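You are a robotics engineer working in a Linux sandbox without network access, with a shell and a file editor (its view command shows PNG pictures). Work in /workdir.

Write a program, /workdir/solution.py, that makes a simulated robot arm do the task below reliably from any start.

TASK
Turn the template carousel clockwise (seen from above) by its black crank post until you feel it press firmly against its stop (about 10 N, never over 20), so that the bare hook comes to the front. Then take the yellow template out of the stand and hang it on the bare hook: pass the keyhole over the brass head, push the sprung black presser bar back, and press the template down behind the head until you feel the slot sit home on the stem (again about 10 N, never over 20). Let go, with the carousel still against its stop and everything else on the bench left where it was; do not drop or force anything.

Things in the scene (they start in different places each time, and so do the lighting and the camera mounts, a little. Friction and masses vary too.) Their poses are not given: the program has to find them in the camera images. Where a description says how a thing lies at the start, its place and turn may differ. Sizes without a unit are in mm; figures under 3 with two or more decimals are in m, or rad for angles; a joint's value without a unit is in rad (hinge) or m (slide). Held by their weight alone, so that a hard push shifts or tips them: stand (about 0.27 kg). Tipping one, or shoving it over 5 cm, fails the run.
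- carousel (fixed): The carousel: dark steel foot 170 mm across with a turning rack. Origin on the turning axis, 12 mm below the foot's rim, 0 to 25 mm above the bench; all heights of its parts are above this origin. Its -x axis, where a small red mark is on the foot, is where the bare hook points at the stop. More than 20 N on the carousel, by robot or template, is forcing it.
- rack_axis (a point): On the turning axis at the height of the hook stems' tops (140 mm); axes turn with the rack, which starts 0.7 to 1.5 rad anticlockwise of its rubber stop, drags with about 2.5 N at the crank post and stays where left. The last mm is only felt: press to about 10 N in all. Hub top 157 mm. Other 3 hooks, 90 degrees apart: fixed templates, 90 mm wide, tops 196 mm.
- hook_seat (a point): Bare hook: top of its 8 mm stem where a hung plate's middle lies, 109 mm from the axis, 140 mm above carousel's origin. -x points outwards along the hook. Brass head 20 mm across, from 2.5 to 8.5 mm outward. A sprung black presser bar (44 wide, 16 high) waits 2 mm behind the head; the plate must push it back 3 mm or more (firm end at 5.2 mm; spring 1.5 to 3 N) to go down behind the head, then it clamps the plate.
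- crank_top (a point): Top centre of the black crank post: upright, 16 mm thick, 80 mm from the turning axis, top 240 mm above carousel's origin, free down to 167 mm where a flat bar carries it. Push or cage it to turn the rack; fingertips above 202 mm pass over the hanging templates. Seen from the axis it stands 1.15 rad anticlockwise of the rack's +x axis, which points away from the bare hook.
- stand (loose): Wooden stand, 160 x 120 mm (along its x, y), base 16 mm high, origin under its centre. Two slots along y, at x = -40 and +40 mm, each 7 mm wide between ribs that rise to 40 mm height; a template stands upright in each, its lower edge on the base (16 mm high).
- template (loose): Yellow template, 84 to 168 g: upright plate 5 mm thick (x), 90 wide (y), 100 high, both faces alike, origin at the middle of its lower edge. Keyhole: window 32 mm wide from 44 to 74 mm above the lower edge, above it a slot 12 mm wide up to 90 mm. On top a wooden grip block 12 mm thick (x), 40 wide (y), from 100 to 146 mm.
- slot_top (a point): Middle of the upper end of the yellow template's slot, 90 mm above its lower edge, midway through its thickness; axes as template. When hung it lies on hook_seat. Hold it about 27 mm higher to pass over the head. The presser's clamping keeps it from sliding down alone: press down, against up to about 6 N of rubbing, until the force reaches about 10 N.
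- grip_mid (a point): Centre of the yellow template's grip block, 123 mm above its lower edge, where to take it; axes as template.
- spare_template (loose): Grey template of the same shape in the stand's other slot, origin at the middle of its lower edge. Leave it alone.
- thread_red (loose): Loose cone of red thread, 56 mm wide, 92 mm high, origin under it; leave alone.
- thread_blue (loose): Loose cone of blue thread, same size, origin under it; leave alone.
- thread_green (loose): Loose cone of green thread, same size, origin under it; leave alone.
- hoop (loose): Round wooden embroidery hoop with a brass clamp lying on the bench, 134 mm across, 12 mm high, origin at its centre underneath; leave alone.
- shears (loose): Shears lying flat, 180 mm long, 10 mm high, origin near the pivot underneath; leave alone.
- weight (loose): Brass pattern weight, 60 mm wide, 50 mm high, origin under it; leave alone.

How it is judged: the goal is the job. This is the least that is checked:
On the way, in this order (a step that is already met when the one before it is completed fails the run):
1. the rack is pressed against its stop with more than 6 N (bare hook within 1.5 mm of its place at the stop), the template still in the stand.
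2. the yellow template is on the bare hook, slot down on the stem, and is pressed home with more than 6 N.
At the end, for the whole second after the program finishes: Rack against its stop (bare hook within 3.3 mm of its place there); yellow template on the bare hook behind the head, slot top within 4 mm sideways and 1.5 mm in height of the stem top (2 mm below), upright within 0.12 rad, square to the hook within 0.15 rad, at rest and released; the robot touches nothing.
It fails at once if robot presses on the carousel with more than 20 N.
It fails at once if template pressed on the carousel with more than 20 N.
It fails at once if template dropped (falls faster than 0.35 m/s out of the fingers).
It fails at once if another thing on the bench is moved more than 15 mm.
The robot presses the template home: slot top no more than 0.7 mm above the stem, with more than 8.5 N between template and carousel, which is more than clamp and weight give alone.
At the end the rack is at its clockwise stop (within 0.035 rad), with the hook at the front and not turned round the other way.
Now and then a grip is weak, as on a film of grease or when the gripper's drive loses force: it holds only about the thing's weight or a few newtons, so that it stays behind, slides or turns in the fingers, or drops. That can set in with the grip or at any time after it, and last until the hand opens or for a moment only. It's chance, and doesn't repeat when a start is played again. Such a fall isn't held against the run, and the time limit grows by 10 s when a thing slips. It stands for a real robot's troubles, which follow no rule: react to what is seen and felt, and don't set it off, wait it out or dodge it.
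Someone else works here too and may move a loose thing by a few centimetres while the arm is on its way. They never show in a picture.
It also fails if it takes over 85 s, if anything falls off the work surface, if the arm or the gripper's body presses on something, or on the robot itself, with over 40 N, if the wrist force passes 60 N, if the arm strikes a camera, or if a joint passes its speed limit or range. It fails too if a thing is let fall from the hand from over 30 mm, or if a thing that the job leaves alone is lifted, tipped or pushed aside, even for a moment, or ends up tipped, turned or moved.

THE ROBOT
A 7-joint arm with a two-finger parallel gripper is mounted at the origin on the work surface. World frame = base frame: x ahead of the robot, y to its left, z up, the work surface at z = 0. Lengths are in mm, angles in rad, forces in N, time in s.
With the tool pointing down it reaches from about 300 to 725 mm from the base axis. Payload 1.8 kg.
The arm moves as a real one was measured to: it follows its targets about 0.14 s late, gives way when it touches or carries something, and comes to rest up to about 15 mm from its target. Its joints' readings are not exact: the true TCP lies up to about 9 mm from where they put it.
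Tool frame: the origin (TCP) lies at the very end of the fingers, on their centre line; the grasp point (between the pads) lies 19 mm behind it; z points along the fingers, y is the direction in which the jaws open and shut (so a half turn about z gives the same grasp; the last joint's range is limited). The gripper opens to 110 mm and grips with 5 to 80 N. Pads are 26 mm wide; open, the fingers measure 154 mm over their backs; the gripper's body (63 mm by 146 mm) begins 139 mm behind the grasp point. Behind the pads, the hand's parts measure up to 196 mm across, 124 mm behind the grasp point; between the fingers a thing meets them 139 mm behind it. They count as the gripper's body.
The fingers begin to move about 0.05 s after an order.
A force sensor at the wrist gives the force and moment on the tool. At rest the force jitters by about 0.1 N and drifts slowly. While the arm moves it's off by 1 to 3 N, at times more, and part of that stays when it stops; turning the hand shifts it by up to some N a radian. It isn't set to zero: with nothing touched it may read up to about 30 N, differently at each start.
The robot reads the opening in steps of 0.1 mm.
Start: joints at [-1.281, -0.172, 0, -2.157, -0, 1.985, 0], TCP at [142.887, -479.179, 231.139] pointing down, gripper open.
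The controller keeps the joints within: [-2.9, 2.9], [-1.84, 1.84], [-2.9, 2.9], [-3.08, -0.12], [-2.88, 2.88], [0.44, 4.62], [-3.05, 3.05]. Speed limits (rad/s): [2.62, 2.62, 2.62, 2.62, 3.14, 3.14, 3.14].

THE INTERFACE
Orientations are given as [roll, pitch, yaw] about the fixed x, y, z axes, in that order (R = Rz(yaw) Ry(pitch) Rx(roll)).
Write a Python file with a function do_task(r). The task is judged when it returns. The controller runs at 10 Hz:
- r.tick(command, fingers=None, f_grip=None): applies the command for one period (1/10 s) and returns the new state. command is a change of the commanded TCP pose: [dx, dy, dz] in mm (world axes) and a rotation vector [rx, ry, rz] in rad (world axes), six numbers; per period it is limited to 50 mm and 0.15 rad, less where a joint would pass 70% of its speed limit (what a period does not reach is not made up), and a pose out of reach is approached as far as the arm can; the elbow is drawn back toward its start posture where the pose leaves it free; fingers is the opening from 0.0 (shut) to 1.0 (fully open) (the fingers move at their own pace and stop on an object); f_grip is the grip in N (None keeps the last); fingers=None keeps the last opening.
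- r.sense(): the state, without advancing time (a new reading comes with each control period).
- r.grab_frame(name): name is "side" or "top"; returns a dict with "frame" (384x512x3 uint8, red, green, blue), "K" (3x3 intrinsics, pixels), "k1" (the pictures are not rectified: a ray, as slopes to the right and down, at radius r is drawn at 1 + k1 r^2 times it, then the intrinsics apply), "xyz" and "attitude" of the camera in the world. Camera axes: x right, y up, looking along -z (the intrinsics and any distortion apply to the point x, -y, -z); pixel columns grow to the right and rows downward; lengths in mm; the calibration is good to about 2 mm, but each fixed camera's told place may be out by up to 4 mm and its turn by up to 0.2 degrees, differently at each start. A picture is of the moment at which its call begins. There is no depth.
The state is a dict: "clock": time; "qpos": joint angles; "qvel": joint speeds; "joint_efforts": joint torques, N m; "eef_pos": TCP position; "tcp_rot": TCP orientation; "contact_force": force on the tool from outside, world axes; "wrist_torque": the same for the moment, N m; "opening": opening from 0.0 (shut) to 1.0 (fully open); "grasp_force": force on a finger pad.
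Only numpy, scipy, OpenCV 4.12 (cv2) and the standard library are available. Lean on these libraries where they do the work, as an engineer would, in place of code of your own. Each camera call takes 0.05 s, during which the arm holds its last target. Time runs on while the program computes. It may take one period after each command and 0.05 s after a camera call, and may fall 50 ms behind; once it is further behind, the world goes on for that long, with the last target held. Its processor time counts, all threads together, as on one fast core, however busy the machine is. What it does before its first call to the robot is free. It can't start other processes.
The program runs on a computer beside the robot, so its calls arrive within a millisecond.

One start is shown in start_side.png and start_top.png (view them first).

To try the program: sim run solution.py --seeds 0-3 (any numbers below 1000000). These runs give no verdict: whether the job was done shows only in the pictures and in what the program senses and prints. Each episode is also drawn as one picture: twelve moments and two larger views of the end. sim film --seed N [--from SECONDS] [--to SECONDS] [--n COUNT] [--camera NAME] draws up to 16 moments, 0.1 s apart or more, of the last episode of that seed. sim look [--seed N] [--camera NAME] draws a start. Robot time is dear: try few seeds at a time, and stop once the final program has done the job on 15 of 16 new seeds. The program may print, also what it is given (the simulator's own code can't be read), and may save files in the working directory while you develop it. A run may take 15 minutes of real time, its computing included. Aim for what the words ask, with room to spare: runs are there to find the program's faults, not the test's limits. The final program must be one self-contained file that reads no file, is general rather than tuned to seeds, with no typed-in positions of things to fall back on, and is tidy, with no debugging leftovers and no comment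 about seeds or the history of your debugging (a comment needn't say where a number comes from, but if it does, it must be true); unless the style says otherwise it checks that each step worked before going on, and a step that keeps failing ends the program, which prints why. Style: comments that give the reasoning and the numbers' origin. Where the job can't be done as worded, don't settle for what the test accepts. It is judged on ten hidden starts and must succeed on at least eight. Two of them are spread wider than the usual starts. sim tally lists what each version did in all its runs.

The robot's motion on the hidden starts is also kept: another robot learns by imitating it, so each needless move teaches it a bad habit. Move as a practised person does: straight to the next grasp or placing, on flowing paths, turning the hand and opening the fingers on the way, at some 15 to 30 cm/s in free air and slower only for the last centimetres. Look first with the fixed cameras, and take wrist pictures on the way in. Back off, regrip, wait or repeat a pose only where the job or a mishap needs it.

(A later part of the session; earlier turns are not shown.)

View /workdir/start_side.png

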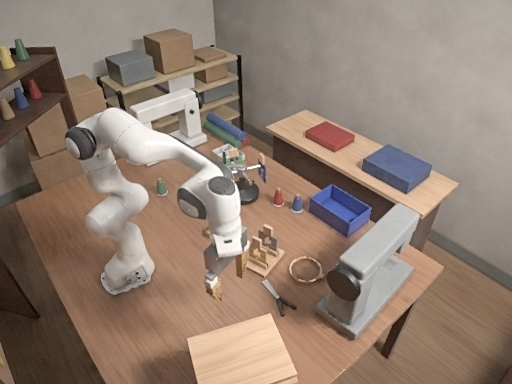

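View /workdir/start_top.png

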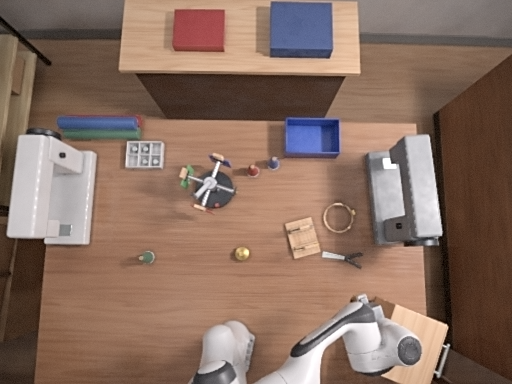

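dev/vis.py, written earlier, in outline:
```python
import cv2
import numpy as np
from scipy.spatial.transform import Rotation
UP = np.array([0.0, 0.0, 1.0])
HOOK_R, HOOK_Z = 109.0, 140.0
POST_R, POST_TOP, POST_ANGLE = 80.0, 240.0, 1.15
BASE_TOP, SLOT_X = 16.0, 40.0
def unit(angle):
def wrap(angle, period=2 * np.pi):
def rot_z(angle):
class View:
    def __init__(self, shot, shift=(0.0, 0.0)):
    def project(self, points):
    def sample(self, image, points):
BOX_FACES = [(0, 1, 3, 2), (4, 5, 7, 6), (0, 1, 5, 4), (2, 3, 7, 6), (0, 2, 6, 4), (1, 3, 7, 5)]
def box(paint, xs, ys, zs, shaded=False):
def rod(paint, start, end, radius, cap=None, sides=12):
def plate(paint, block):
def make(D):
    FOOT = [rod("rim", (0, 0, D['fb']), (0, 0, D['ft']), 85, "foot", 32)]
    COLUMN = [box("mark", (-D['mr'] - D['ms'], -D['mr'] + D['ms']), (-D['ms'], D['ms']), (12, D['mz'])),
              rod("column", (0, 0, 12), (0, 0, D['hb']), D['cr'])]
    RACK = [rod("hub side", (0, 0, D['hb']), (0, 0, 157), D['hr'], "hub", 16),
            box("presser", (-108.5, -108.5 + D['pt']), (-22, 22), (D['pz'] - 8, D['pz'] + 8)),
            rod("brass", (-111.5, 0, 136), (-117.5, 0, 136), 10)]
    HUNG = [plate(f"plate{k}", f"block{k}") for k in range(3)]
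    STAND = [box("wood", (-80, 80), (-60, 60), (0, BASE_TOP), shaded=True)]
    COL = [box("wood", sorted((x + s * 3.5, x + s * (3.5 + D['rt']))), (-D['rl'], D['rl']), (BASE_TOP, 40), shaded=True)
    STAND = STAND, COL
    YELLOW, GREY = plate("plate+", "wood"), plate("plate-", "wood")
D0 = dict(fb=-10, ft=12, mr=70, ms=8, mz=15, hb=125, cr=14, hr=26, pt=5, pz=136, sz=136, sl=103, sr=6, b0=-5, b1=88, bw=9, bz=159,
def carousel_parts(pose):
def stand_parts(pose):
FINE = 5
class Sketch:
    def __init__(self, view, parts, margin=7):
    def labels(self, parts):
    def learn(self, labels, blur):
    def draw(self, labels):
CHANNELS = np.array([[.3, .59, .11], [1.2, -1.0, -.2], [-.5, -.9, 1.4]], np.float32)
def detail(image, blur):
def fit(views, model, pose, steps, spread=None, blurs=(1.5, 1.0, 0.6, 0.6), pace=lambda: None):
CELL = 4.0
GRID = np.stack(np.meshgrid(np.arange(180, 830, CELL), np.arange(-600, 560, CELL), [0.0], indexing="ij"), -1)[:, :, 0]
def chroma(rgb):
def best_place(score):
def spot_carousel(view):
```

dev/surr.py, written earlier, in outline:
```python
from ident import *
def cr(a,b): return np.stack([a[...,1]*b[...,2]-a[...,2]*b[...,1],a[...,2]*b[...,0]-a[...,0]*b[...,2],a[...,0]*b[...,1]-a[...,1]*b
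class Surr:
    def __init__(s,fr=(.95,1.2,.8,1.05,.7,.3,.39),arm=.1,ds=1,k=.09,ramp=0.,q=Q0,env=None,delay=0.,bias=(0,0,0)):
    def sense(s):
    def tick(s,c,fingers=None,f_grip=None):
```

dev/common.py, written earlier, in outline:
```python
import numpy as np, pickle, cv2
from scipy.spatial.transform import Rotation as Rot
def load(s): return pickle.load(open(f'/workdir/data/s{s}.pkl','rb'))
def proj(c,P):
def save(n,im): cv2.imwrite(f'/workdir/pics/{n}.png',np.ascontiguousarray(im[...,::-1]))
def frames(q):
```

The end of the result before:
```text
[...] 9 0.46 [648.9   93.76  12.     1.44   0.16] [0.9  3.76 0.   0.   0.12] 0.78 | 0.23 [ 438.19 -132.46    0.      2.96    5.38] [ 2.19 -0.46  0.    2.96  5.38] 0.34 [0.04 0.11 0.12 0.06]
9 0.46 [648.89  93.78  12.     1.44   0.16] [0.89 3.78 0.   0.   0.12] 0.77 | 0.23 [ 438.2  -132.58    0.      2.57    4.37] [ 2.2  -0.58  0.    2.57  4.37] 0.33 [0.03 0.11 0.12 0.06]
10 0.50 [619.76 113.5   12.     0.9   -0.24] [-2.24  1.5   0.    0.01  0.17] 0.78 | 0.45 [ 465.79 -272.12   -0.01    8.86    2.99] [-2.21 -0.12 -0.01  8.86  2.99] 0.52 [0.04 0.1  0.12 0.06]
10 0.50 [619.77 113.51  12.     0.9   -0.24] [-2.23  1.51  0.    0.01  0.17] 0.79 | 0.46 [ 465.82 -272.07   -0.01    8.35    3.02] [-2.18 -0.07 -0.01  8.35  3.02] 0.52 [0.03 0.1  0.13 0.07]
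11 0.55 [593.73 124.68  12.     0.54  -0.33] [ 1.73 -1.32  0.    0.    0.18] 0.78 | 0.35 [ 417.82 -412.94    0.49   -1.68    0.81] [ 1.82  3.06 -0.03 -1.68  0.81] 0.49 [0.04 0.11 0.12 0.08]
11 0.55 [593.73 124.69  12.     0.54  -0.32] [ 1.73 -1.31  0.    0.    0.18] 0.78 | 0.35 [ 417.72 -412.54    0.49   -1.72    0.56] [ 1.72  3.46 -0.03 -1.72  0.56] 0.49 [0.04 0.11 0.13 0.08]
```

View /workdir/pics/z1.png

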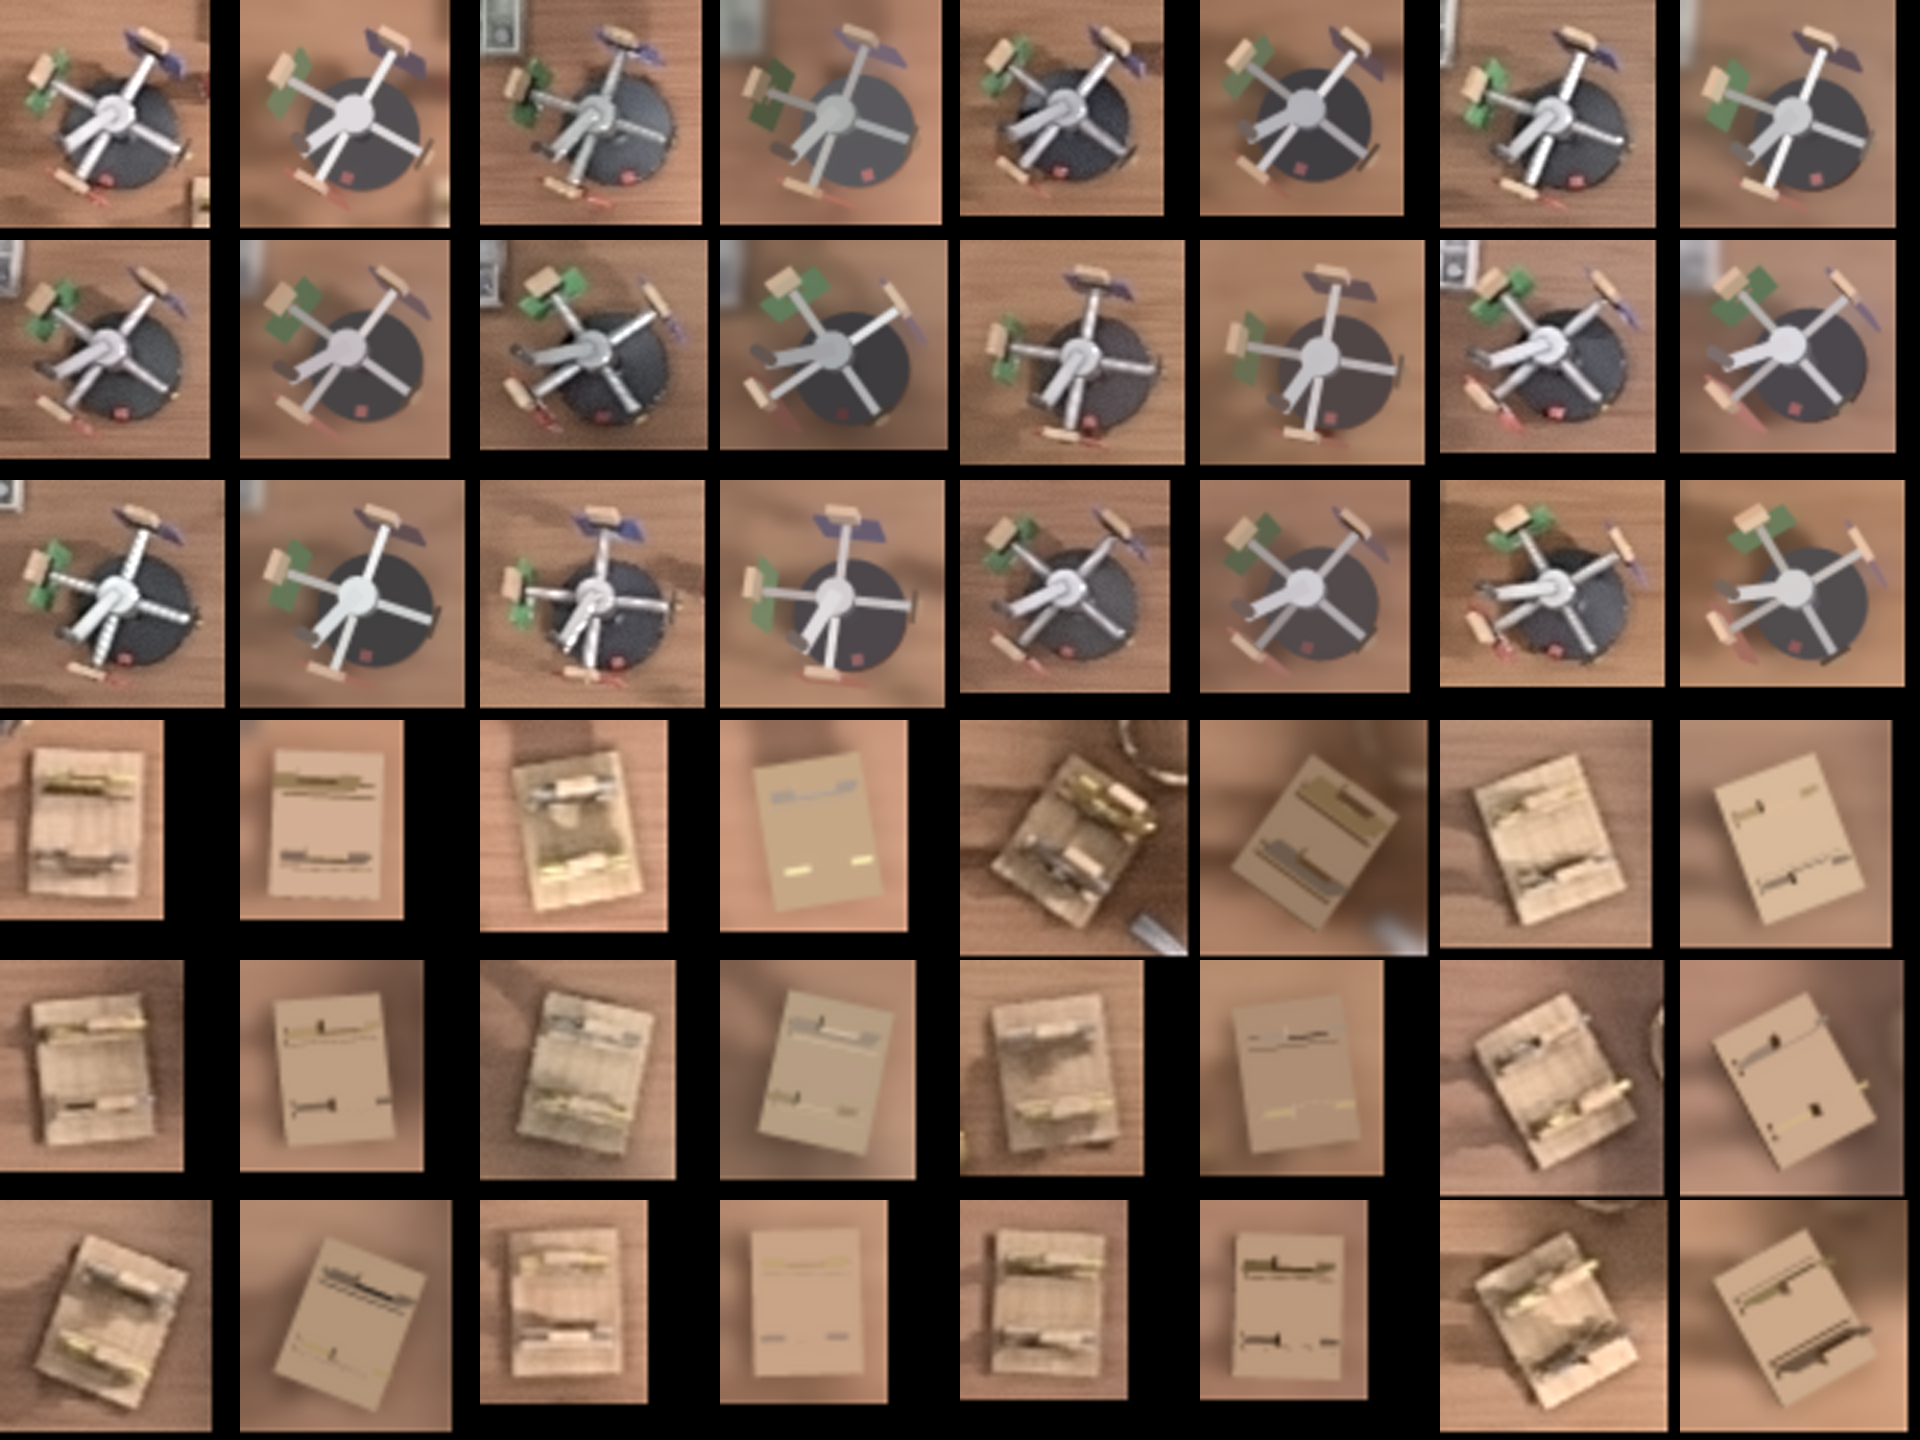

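```bash
cd /workdir/dev; cat > arm.py <<'E'
import time
import numpy as np
from scipy.spatial.transform import Rotation
from vis import UP, wrap, rot_z, unit

DT = 0.1
LINKS = [(0, 333, 0), (0, 0, -1), (0, 316, 1), (82.5, 0, 1), (-82.5, 384, -1), (0, 0, 1), (88, 0, 1)]
FLANGE, TOOL = 107.0, 348.3
JOINT_K = np.array([40, 30, 50, 25, 35, 25, 10.0])
JOINT_D = np.array([4, 6, 5, 5, 3, 2, 1.0])
FLANGE_K = np.array([400, 400, 400, 15, 15, 15.0])
FLANGE_D = np.array([37, 37, 37, 2, 2, 2.0])
FRICTION = np.array([1.2, 1.43, 0.44, 0.99, 0.85, 0.35, 0.4])
SAG = np.array([0, 1.43, 0, -0.68, 0, 0, 0])
MM = np.array([1000, 1000, 1000, 1, 1, 1.0])
G=dict(ki=.25,kp=.2,fr=.85,eps=.0012,ke=.3,lead=.07,acc=.012)


def link_frames(q):
    frame, frames = np.eye(4), []
    for (a, d, twist), angle in zip(LINKS, q):
        ca, sa, c, s = 1 - abs(twist), twist, np.cos(angle), np.sin(angle)
        frame = frame @ [[c, -s, 0, a], [s * ca, c * ca, -sa, -sa * d], [s * sa, c * sa, ca, ca * d], [0, 0, 0, 1]]
        frames.append(frame)
    return np.array(frames)


def jacobian(frames, reach):
    axes, point = frames[:, :3, 2], frames[-1, :3, 3] + reach * frames[-1, :3, 2]
    return np.hstack([np.cross(axes, point - frames[:, :3, 3]) / 1000, axes]).T


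def ease(u):
    u = np.clip(u, 0, 1)
    return u ** 3 * (10 - 15 * u + 6 * u * u)


def pointing_down(yaw):
    return Rotation.from_euler("xyz", [np.pi, 0, yaw])


class Arm:
    def __init__(self, robot):
        self.robot = robot
        self.read(robot.sense())
        self.sent_pos, self.sent_rot = self.pos.copy(), self.rot
        self.rest = np.append(self.pos, self.state["tcp_rot"][2])
        self.strokes = []
        self.trim, self.rub, self.push = np.zeros(6), np.zeros(7), np.zeros(3)
        self.soft = np.zeros((3, 3))
        self.fingers, self.grip = 1.0, 20.0
        self.zero = self.wrench.copy()
        self.t = 0.0

    def read(self, state):
        self.state = state
        self.pos, self.rot = np.array(state["eef_pos"]), Rotation.from_euler("xyz", state["tcp_rot"])
        self.wrench = np.r_[state["contact_force"], state["wrist_torque"]]

    def plan_at(self, t):
        return self.rest + sum(shape(ease((t - start) / span)) for start, span, shape in self.strokes)

    def stroke(self, goal, span, delay=0.0):
        step = goal - self.plan_at(np.inf)
        self.strokes.append((self.t + delay, span, lambda s: s * step))

    def tick(self):
        now, soon, later = (self.plan_at(self.t + k * DT) for k in range(3))
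        twist = lambda d: np.array([*d[:3], 0, 0, d[3]]) / MM
        error = np.r_[now[:3] - self.pos, (pointing_down(now[3]) * self.rot.inv()).as_rotvec()] / MM
        error[:3] -= self.soft @ error[:3]
        frames = link_frames(self.state["qpos"])
        tool, flange = jacobian(frames, TOOL), jacobian(frames, FLANGE)
        inverse = np.linalg.pinv(tool)
        give = tool @ np.linalg.inv(np.diag(JOINT_K) + flange.T @ (FLANGE_K[:, None] * flange))
        speed = twist(later - soon) / DT
        elbow = (np.eye(7) - inverse @ tool) @ self.state["qvel"]
        wanted = inverse @ (twist(later - now) / 2 + G['ke'] * error) + elbow * DT
        self.rub = np.clip(self.rub + wanted / G['eps'], -1, 1)
        drag = (np.diag(JOINT_D) + flange.T @ (FLANGE_D[:, None] * flange)) @ (inverse @ speed + elbow)
        calm = 1 / (1 + (np.linalg.norm(speed[:3]) / 0.15) ** 2)
        self.trim = np.clip(self.trim + G['ki'] * calm * error, -np.array([.015] * 3 + [.05] * 3), [.015] * 3 + [.05] * 3)
        torque = G['fr'] * FRICTION * self.rub - SAG + drag + tool[:3].T @ self.push
        lead = (give @ torque + self.trim + G['kp'] * error + G['lead'] * speed*0.3 + G['acc']*twist(self.plan_at(self.t+3*DT)-later-soon+now)/2/DT**2) * MM
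        pos, rot = soon[:3] + lead[:3], Rotation.from_rotvec(lead[3:]) * pointing_down(soon[3])
        move, turn = pos - self.sent_pos, (rot * self.sent_rot.inv()).as_rotvec()
        move, turn = move / max(1, np.linalg.norm(move) / 48), turn / max(1, np.linalg.norm(turn) / 0.145)
        self.sent_pos, self.sent_rot = self.sent_pos + move, Rotation.from_rotvec(turn) * self.sent_rot
        self.read(self.robot.tick([*move, *turn], self.fingers, self.grip))
        self.t += DT
E
cat > tc.py <<'E'
from surr import *
import arm as A,sys
def script(a,log,extra=lambda:None):
    def run(T):
        for i in range(int(round(T*10))):
            a.tick();p=a.plan_at(a.t)
            log.append(np.r_[a.t,a.pos-p[:3],(a.rot*A.pointing_down(p[3]).inv()).as_rotvec()*1000,a.wrench-a.zero,a.state['qpos']]);extra()
    S=lambda *g:np.array(g,float)
    a.stroke(S(560,200,340,-.8),3.6);a.stroke(S(560,200,300,-.8),1,3.);run(4.5)
    a.stroke(S(640,200,300,-1.9),1.8);run(2.3)
    a.stroke(S(640,200,340,-1.9),.7);a.stroke(S(460,-250,300,-1.5),2.6,.3);a.stroke(S(460,-250,220,-1.5),1.2,2.3);run(4)
    a.stroke(S(460,-250,330,-1.5),1.2);a.stroke(S(400,120,330,-1.6),2.2,.6);a.stroke(S(400,120,280,-1.6),1.2,1.8);run(3.2)
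    a.stroke(S(430,120,280,-1.6),1.5);run(1.6)
    a.stroke(S(430,120,253,-1.6),1.5);run(1.6)
    a.stroke(S(430,124,253,-1.6),.5);run(1.5)
def test(pl=False,**g):
    A.G.update(g);np.random.seed(0)
    S=Surr(fr=np.array([1.206,1.431,.435,.988,.845,.345,.405])*g.get('sc',1),arm=.061,ds=1.03,k=.097,delay=.018,bias=(1.43,-.68,0))
    a=A.Arm(S);log=[];script(a,log);L=np.array(log)
    m=((L[:,0]>3.5)&(L[:,0]<6.8))|((L[:,0]>9.8)&(L[:,0]<11))|(L[:,0]>13.5)
    print(g,np.sqrt((L[m,1:7]**2).mean(0)),np.abs(L[m,1:4]).max(0),np.abs(L[:,1:4]).max(0))
    if pl: plot('p',[('pos',L[:,0],L[:,1:4]),('rot',L[:,0],L[:,4:7])],h=400)
if __name__=='__main__':
    G0=dict(A.G)
    test(True)
    for k,vs in dict(ki=(.1,.4),kp=(0,.6),fr=(.7,1),eps=(.0005,.003),ke=(.1,.6),lead=(0,.15),acc=(0,.02),sc=(.8,1.25)).items():
        for v in vs: A.G.update(G0);test(**{k:v})
E
OMP_NUM_THREADS=1 python3 tc.py
```

View /workdir/pics/p.png

```text
{} [0.669 0.675 0.893 1.879 1.291 7.583] [2.387 2.581 2.657] [5.51  4.771 5.08 ]
{'ki': 0.1} [0.647 0.417 0.796 1.936 1.171 7.665] [1.924 1.264 2.794] [5.126 4.537 4.672]
{'ki': 0.4} [0.611 0.773 1.06  1.697 1.465 6.9  ] [2.302 3.036 3.2  ] [5.773 4.925 5.722]
{'kp': 0} [0.82  0.89  1.025 2.251 1.532 8.881] [2.885 3.238 2.938] [5.958 5.454 4.886]
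{'kp': 0.6} [0.494 0.454 0.743 1.445 1.116 5.817] [1.631 1.753 2.596] [4.867 3.621 5.368]
{'fr': 0.7} [0.993 0.879 1.126 2.857 1.66  7.565] [3.168 3.132 3.771] [5.817 5.17  5.295]
{'fr': 1} [0.472 0.474 0.8   1.111 1.121 7.556] [1.225 1.64  2.529] [5.143 4.986 4.95 ]
{'eps': 0.0005} [0.674 0.674 0.877 1.882 1.201 7.543] [2.44  2.585 2.668] [5.527 4.787 4.514]
{'eps': 0.003} [0.678 0.689 0.929 1.914 1.425 7.614] [2.283 2.684 2.611] [5.44  4.6   5.773]
{'ke': 0.1} [0.667 0.696 0.925 1.93  1.367 7.594] [2.422 2.587 2.627] [5.599 4.762 4.746]
{'ke': 0.6} [0.654 0.642 0.878 1.854 1.223 7.576] [2.252 2.495 2.687] [5.101 4.964 5.451]
{'lead': 0} [0.98  1.081 1.252 1.859 1.404 8.629] [3.236 3.643 3.955] [8.015 8.839 5.861]
{'lead': 0.15} [0.511 0.451 0.706 1.967 1.25  8.392] [1.665 1.537 2.424] [4.579 6.878 3.968]
{'acc': 0} [0.527 0.391 0.79  1.96  1.584 1.998] [1.255 1.373 2.189] [4.197 3.012 2.593]
{'acc': 0.02} [ 0.972  1.032  1.676  1.85   1.367 11.5  ] [3.214 4.281 5.437] [6.384 7.376 8.891]
{'sc': 0.8} [0.5   0.427 0.825 0.864 1.103 7.595] [1.189 1.513 2.544] [4.905 4.55  4.891]
{'sc': 1.25} [1.177 0.958 1.279 3.295 1.903 7.539] [3.42  3.344 4.185] [5.995 5.698 5.468]
```

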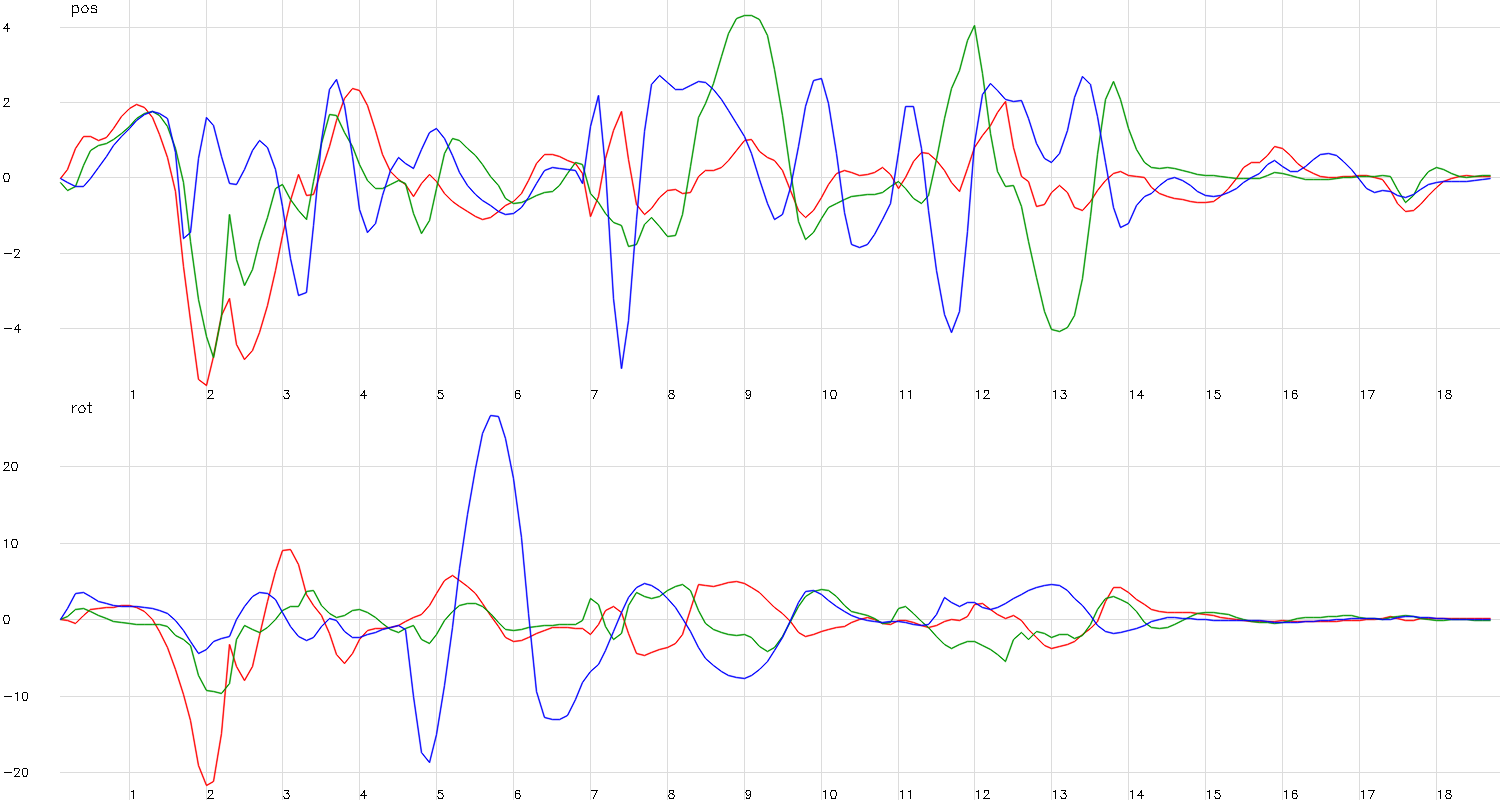

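```bash
cd /workdir/dev; sed -i 's/^G=dict.*/G=dict(ki=.15,kp=.4,fr=.9,eps=.001,ke=.4,lead=.08,acc=0)/' arm.py
cat > exp2.py <<'E'
import sys; sys.path.insert(0,'/workdir/dev')
import numpy as np,pickle
import arm as A
def do_task(r):
    fr=[];log=[]
    def snap(): fr.append({'s':r.sense(),'top':r.grab_frame('top'),'side':r.grab_frame('side')})
    snap();a=A.Arm(r)
    def run(T):
        for i in range(int(round(T*10))):
            a.tick();p=a.plan_at(a.t)
            log.append(np.r_[a.t,a.pos-p[:3],(a.rot*A.pointing_down(p[3]).inv()).as_rotvec()*1000,a.wrench-a.zero,a.state['qpos']])
    S=lambda *g:np.array(g,float)
    a.stroke(S(560,200,360,-.8),3.6);a.stroke(S(560,200,320,-.8),1,3.);run(4.2);snap()
    a.stroke(S(450,120,320,-1.6),1.5);run(1.5)
    a.stroke(S(480,120,320,-1.6),1.2);run(1.2)
    a.stroke(S(480,120,295,-1.6),1.2);run(1.6);snap()
    key='%d'%abs(fr[0]['top']['xyz'][0]*1000)
    pickle.dump((log,fr),open(f'/workdir/data/f{key}.pkl','wb')); print('KEY',key,r.sense()['clock'])
E
cd ..; sim run dev/exp2.py --seeds 0-7 | grep -v printed; cd dev; python3 - <<'E'
from common import *
import glob
S=[]
for f in sorted(glob.glob('../data/f*.pkl'))[:2]:
    L=np.array(pickle.load(open(f,'rb'))[0]);S+=[('pos',L[:,0],L[:,1:4]),('rot',L[:,0],L[:,4:7]),('F',L[:,0],L[:,7:10]),('M',L[:,0],L[:,10:13])]
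plot('p',S,h=180)
E
```

View /workdir/pics/p.png

```text
seed 0: ran (10.1 s)
  peaks (forces smoothed over 0.04 s; joint_speed as a share of its limit): {'wrist_N': 0.95, 'joint_speed': 0.3}
    KEY 391667 8.8
seed 1: ran (10.1 s)
  peaks (forces smoothed over 0.04 s; joint_speed as a share of its limit): {'wrist_N': 0.96, 'joint_speed': 0.3}
    KEY 376635 8.8
seed 2: ran (10.1 s)
  peaks (forces smoothed over 0.04 s; joint_speed as a share of its limit): {'wrist_N': 0.97, 'joint_speed': 0.3}
    KEY 386311 8.8
seed 3: ran (10.1 s)
  peaks (forces smoothed over 0.04 s; joint_speed as a share of its limit): {'wrist_N': 0.95, 'joint_speed': 0.3}
    KEY 399573 8.8
seed 4: ran (10.1 s)
  peaks (forces smoothed over 0.04 s; joint_speed as a share of its limit): {'wrist_N': 0.96, 'joint_speed': 0.3}
    KEY 377280 8.8
seed 5: ran (10.1 s)
  peaks (forces smoothed over 0.04 s; joint_speed as a share of its limit): {'wrist_N': 0.95, 'joint_speed': 0.3}
    KEY 385549 8.8
seed 6: ran (10.1 s)
  peaks (forces smoothed over 0.04 s; joint_speed as a share of its limit): {'wrist_N': 0.96, 'joint_speed': 0.3}
    KEY 413600 8.8
seed 7: ran (10.1 s)
  peaks (forces smoothed over 0.04 s; joint_speed as a share of its limit): {'wrist_N': 0.96, 'joint_speed': 0.3}
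    KEY 373934 8.8
seed 0 drawn, picture: /workdir/pics/film_24_0.png
seed 1 drawn, picture: /workdir/pics/film_24_1.png
seed 2 drawn, picture: /workdir/pics/film_24_2.png
seed 3 drawn, picture: /workdir/pics/film_24_3.png
seed 4 drawn, picture: /workdir/pics/film_24_4.png
seed 5 drawn, picture: /workdir/pics/film_24_5.png
seed 6 drawn, picture: /workdir/pics/film_24_6.png
seed 7 drawn, picture: /workdir/pics/film_24_7.png
8 run
```

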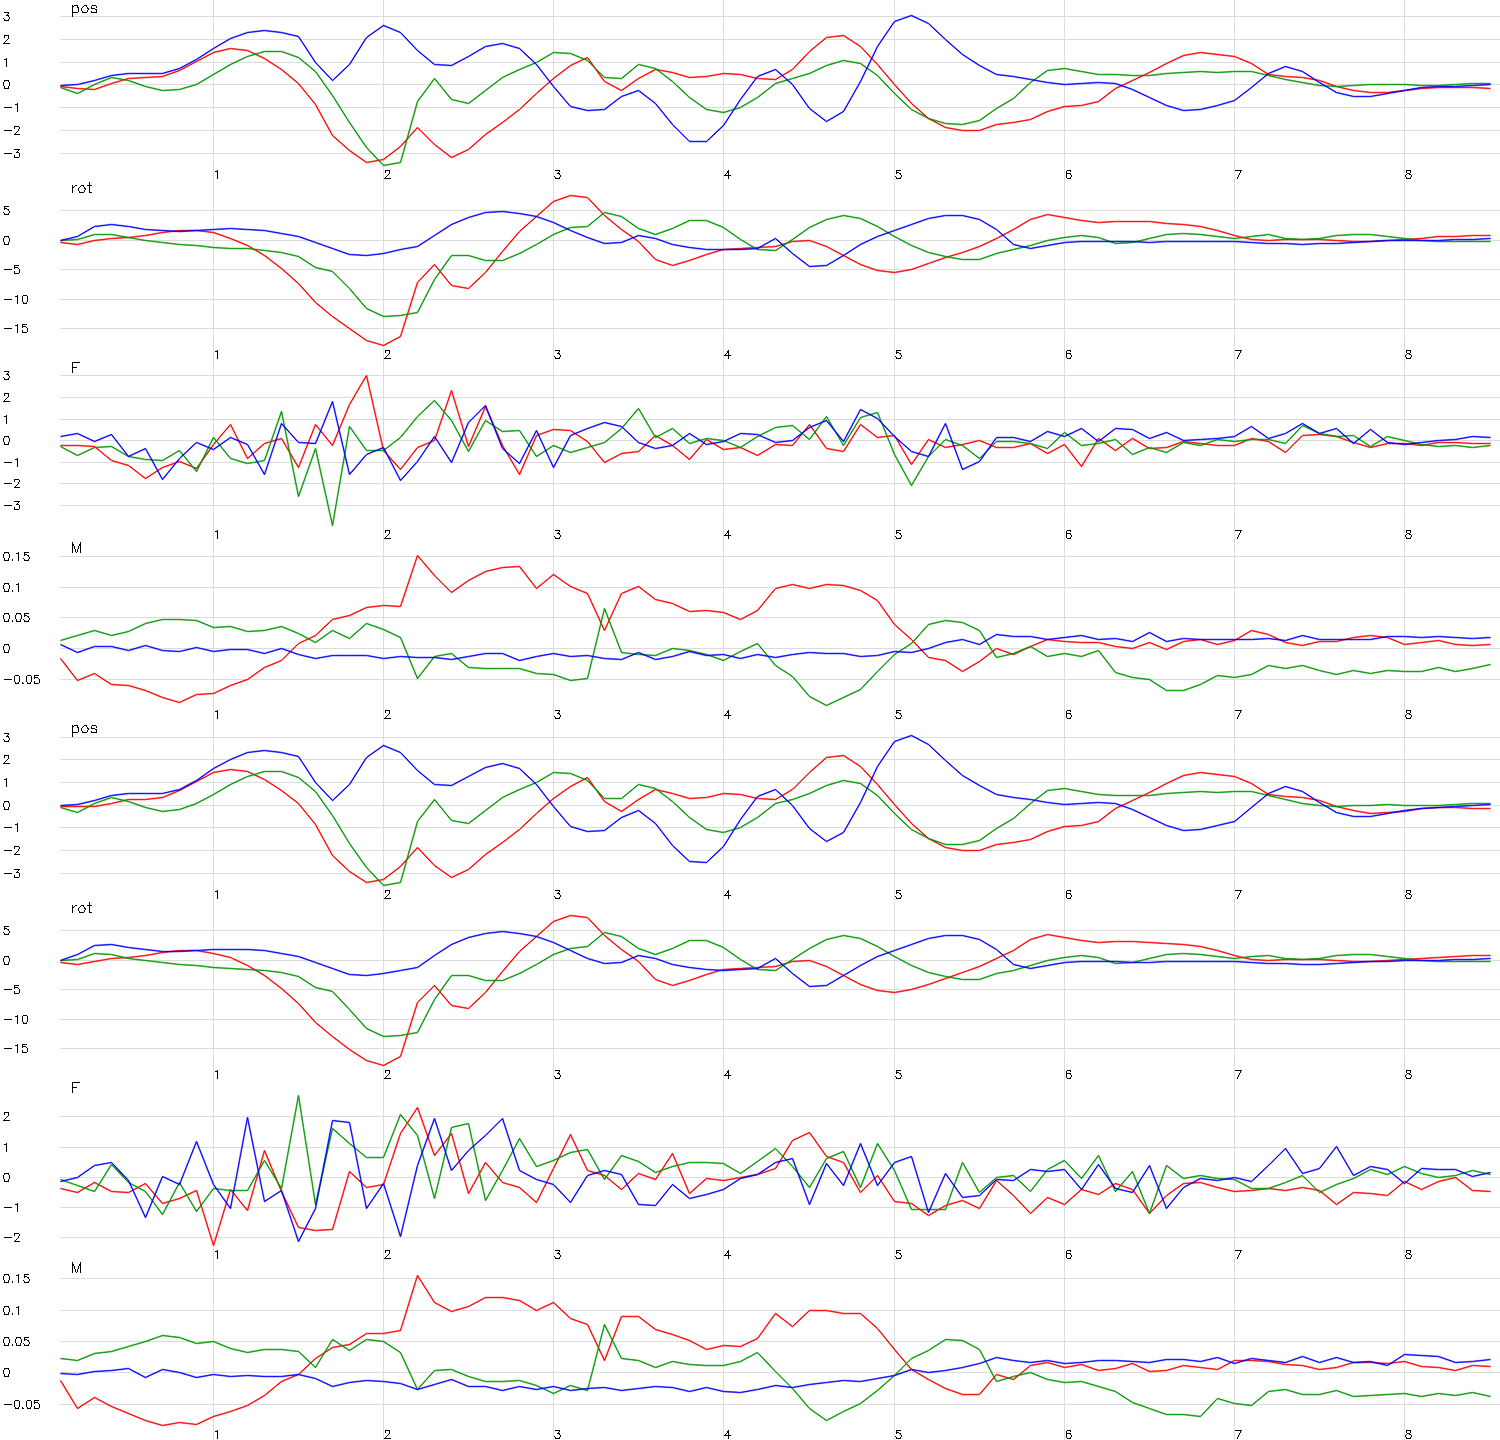

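```bash
cd /workdir/dev; python3 - <<'E'
from common import *
import glob
fs=sorted(glob.glob('../data/f*.pkl'));a=[];b=[]
from vis import *
for f in fs:
    fr=pickle.load(open(f,'rb'))[1];v=View(fr[0]['top']);c,_=spot_carousel(v);s,_=spot_stand(v);w=View(fr[1]['side'])
    x,y=w.project(c[:3]+[0,0,100]).astype(int);a.append(cv2.resize(fr[1]['side']['frame'][y-38:y+34,x-34:x+34],None,fx=7,fy=7,interpolation=cv2.INTER_LANCZOS4))
    x,y=w.project(np.r_[s[:2],60]).astype(int);b.append(cv2.resize(fr[1]['side']['frame'][y-34:y+34,x-34:x+34],None,fx=7,fy=7,interpolation=cv2.INTER_LANCZOS4))
save('z1',np.vstack([np.hstack(x) for x in (a[:4],a[4:],b[:4],b[4:])]))
E
```

View /workdir/pics/z1.png

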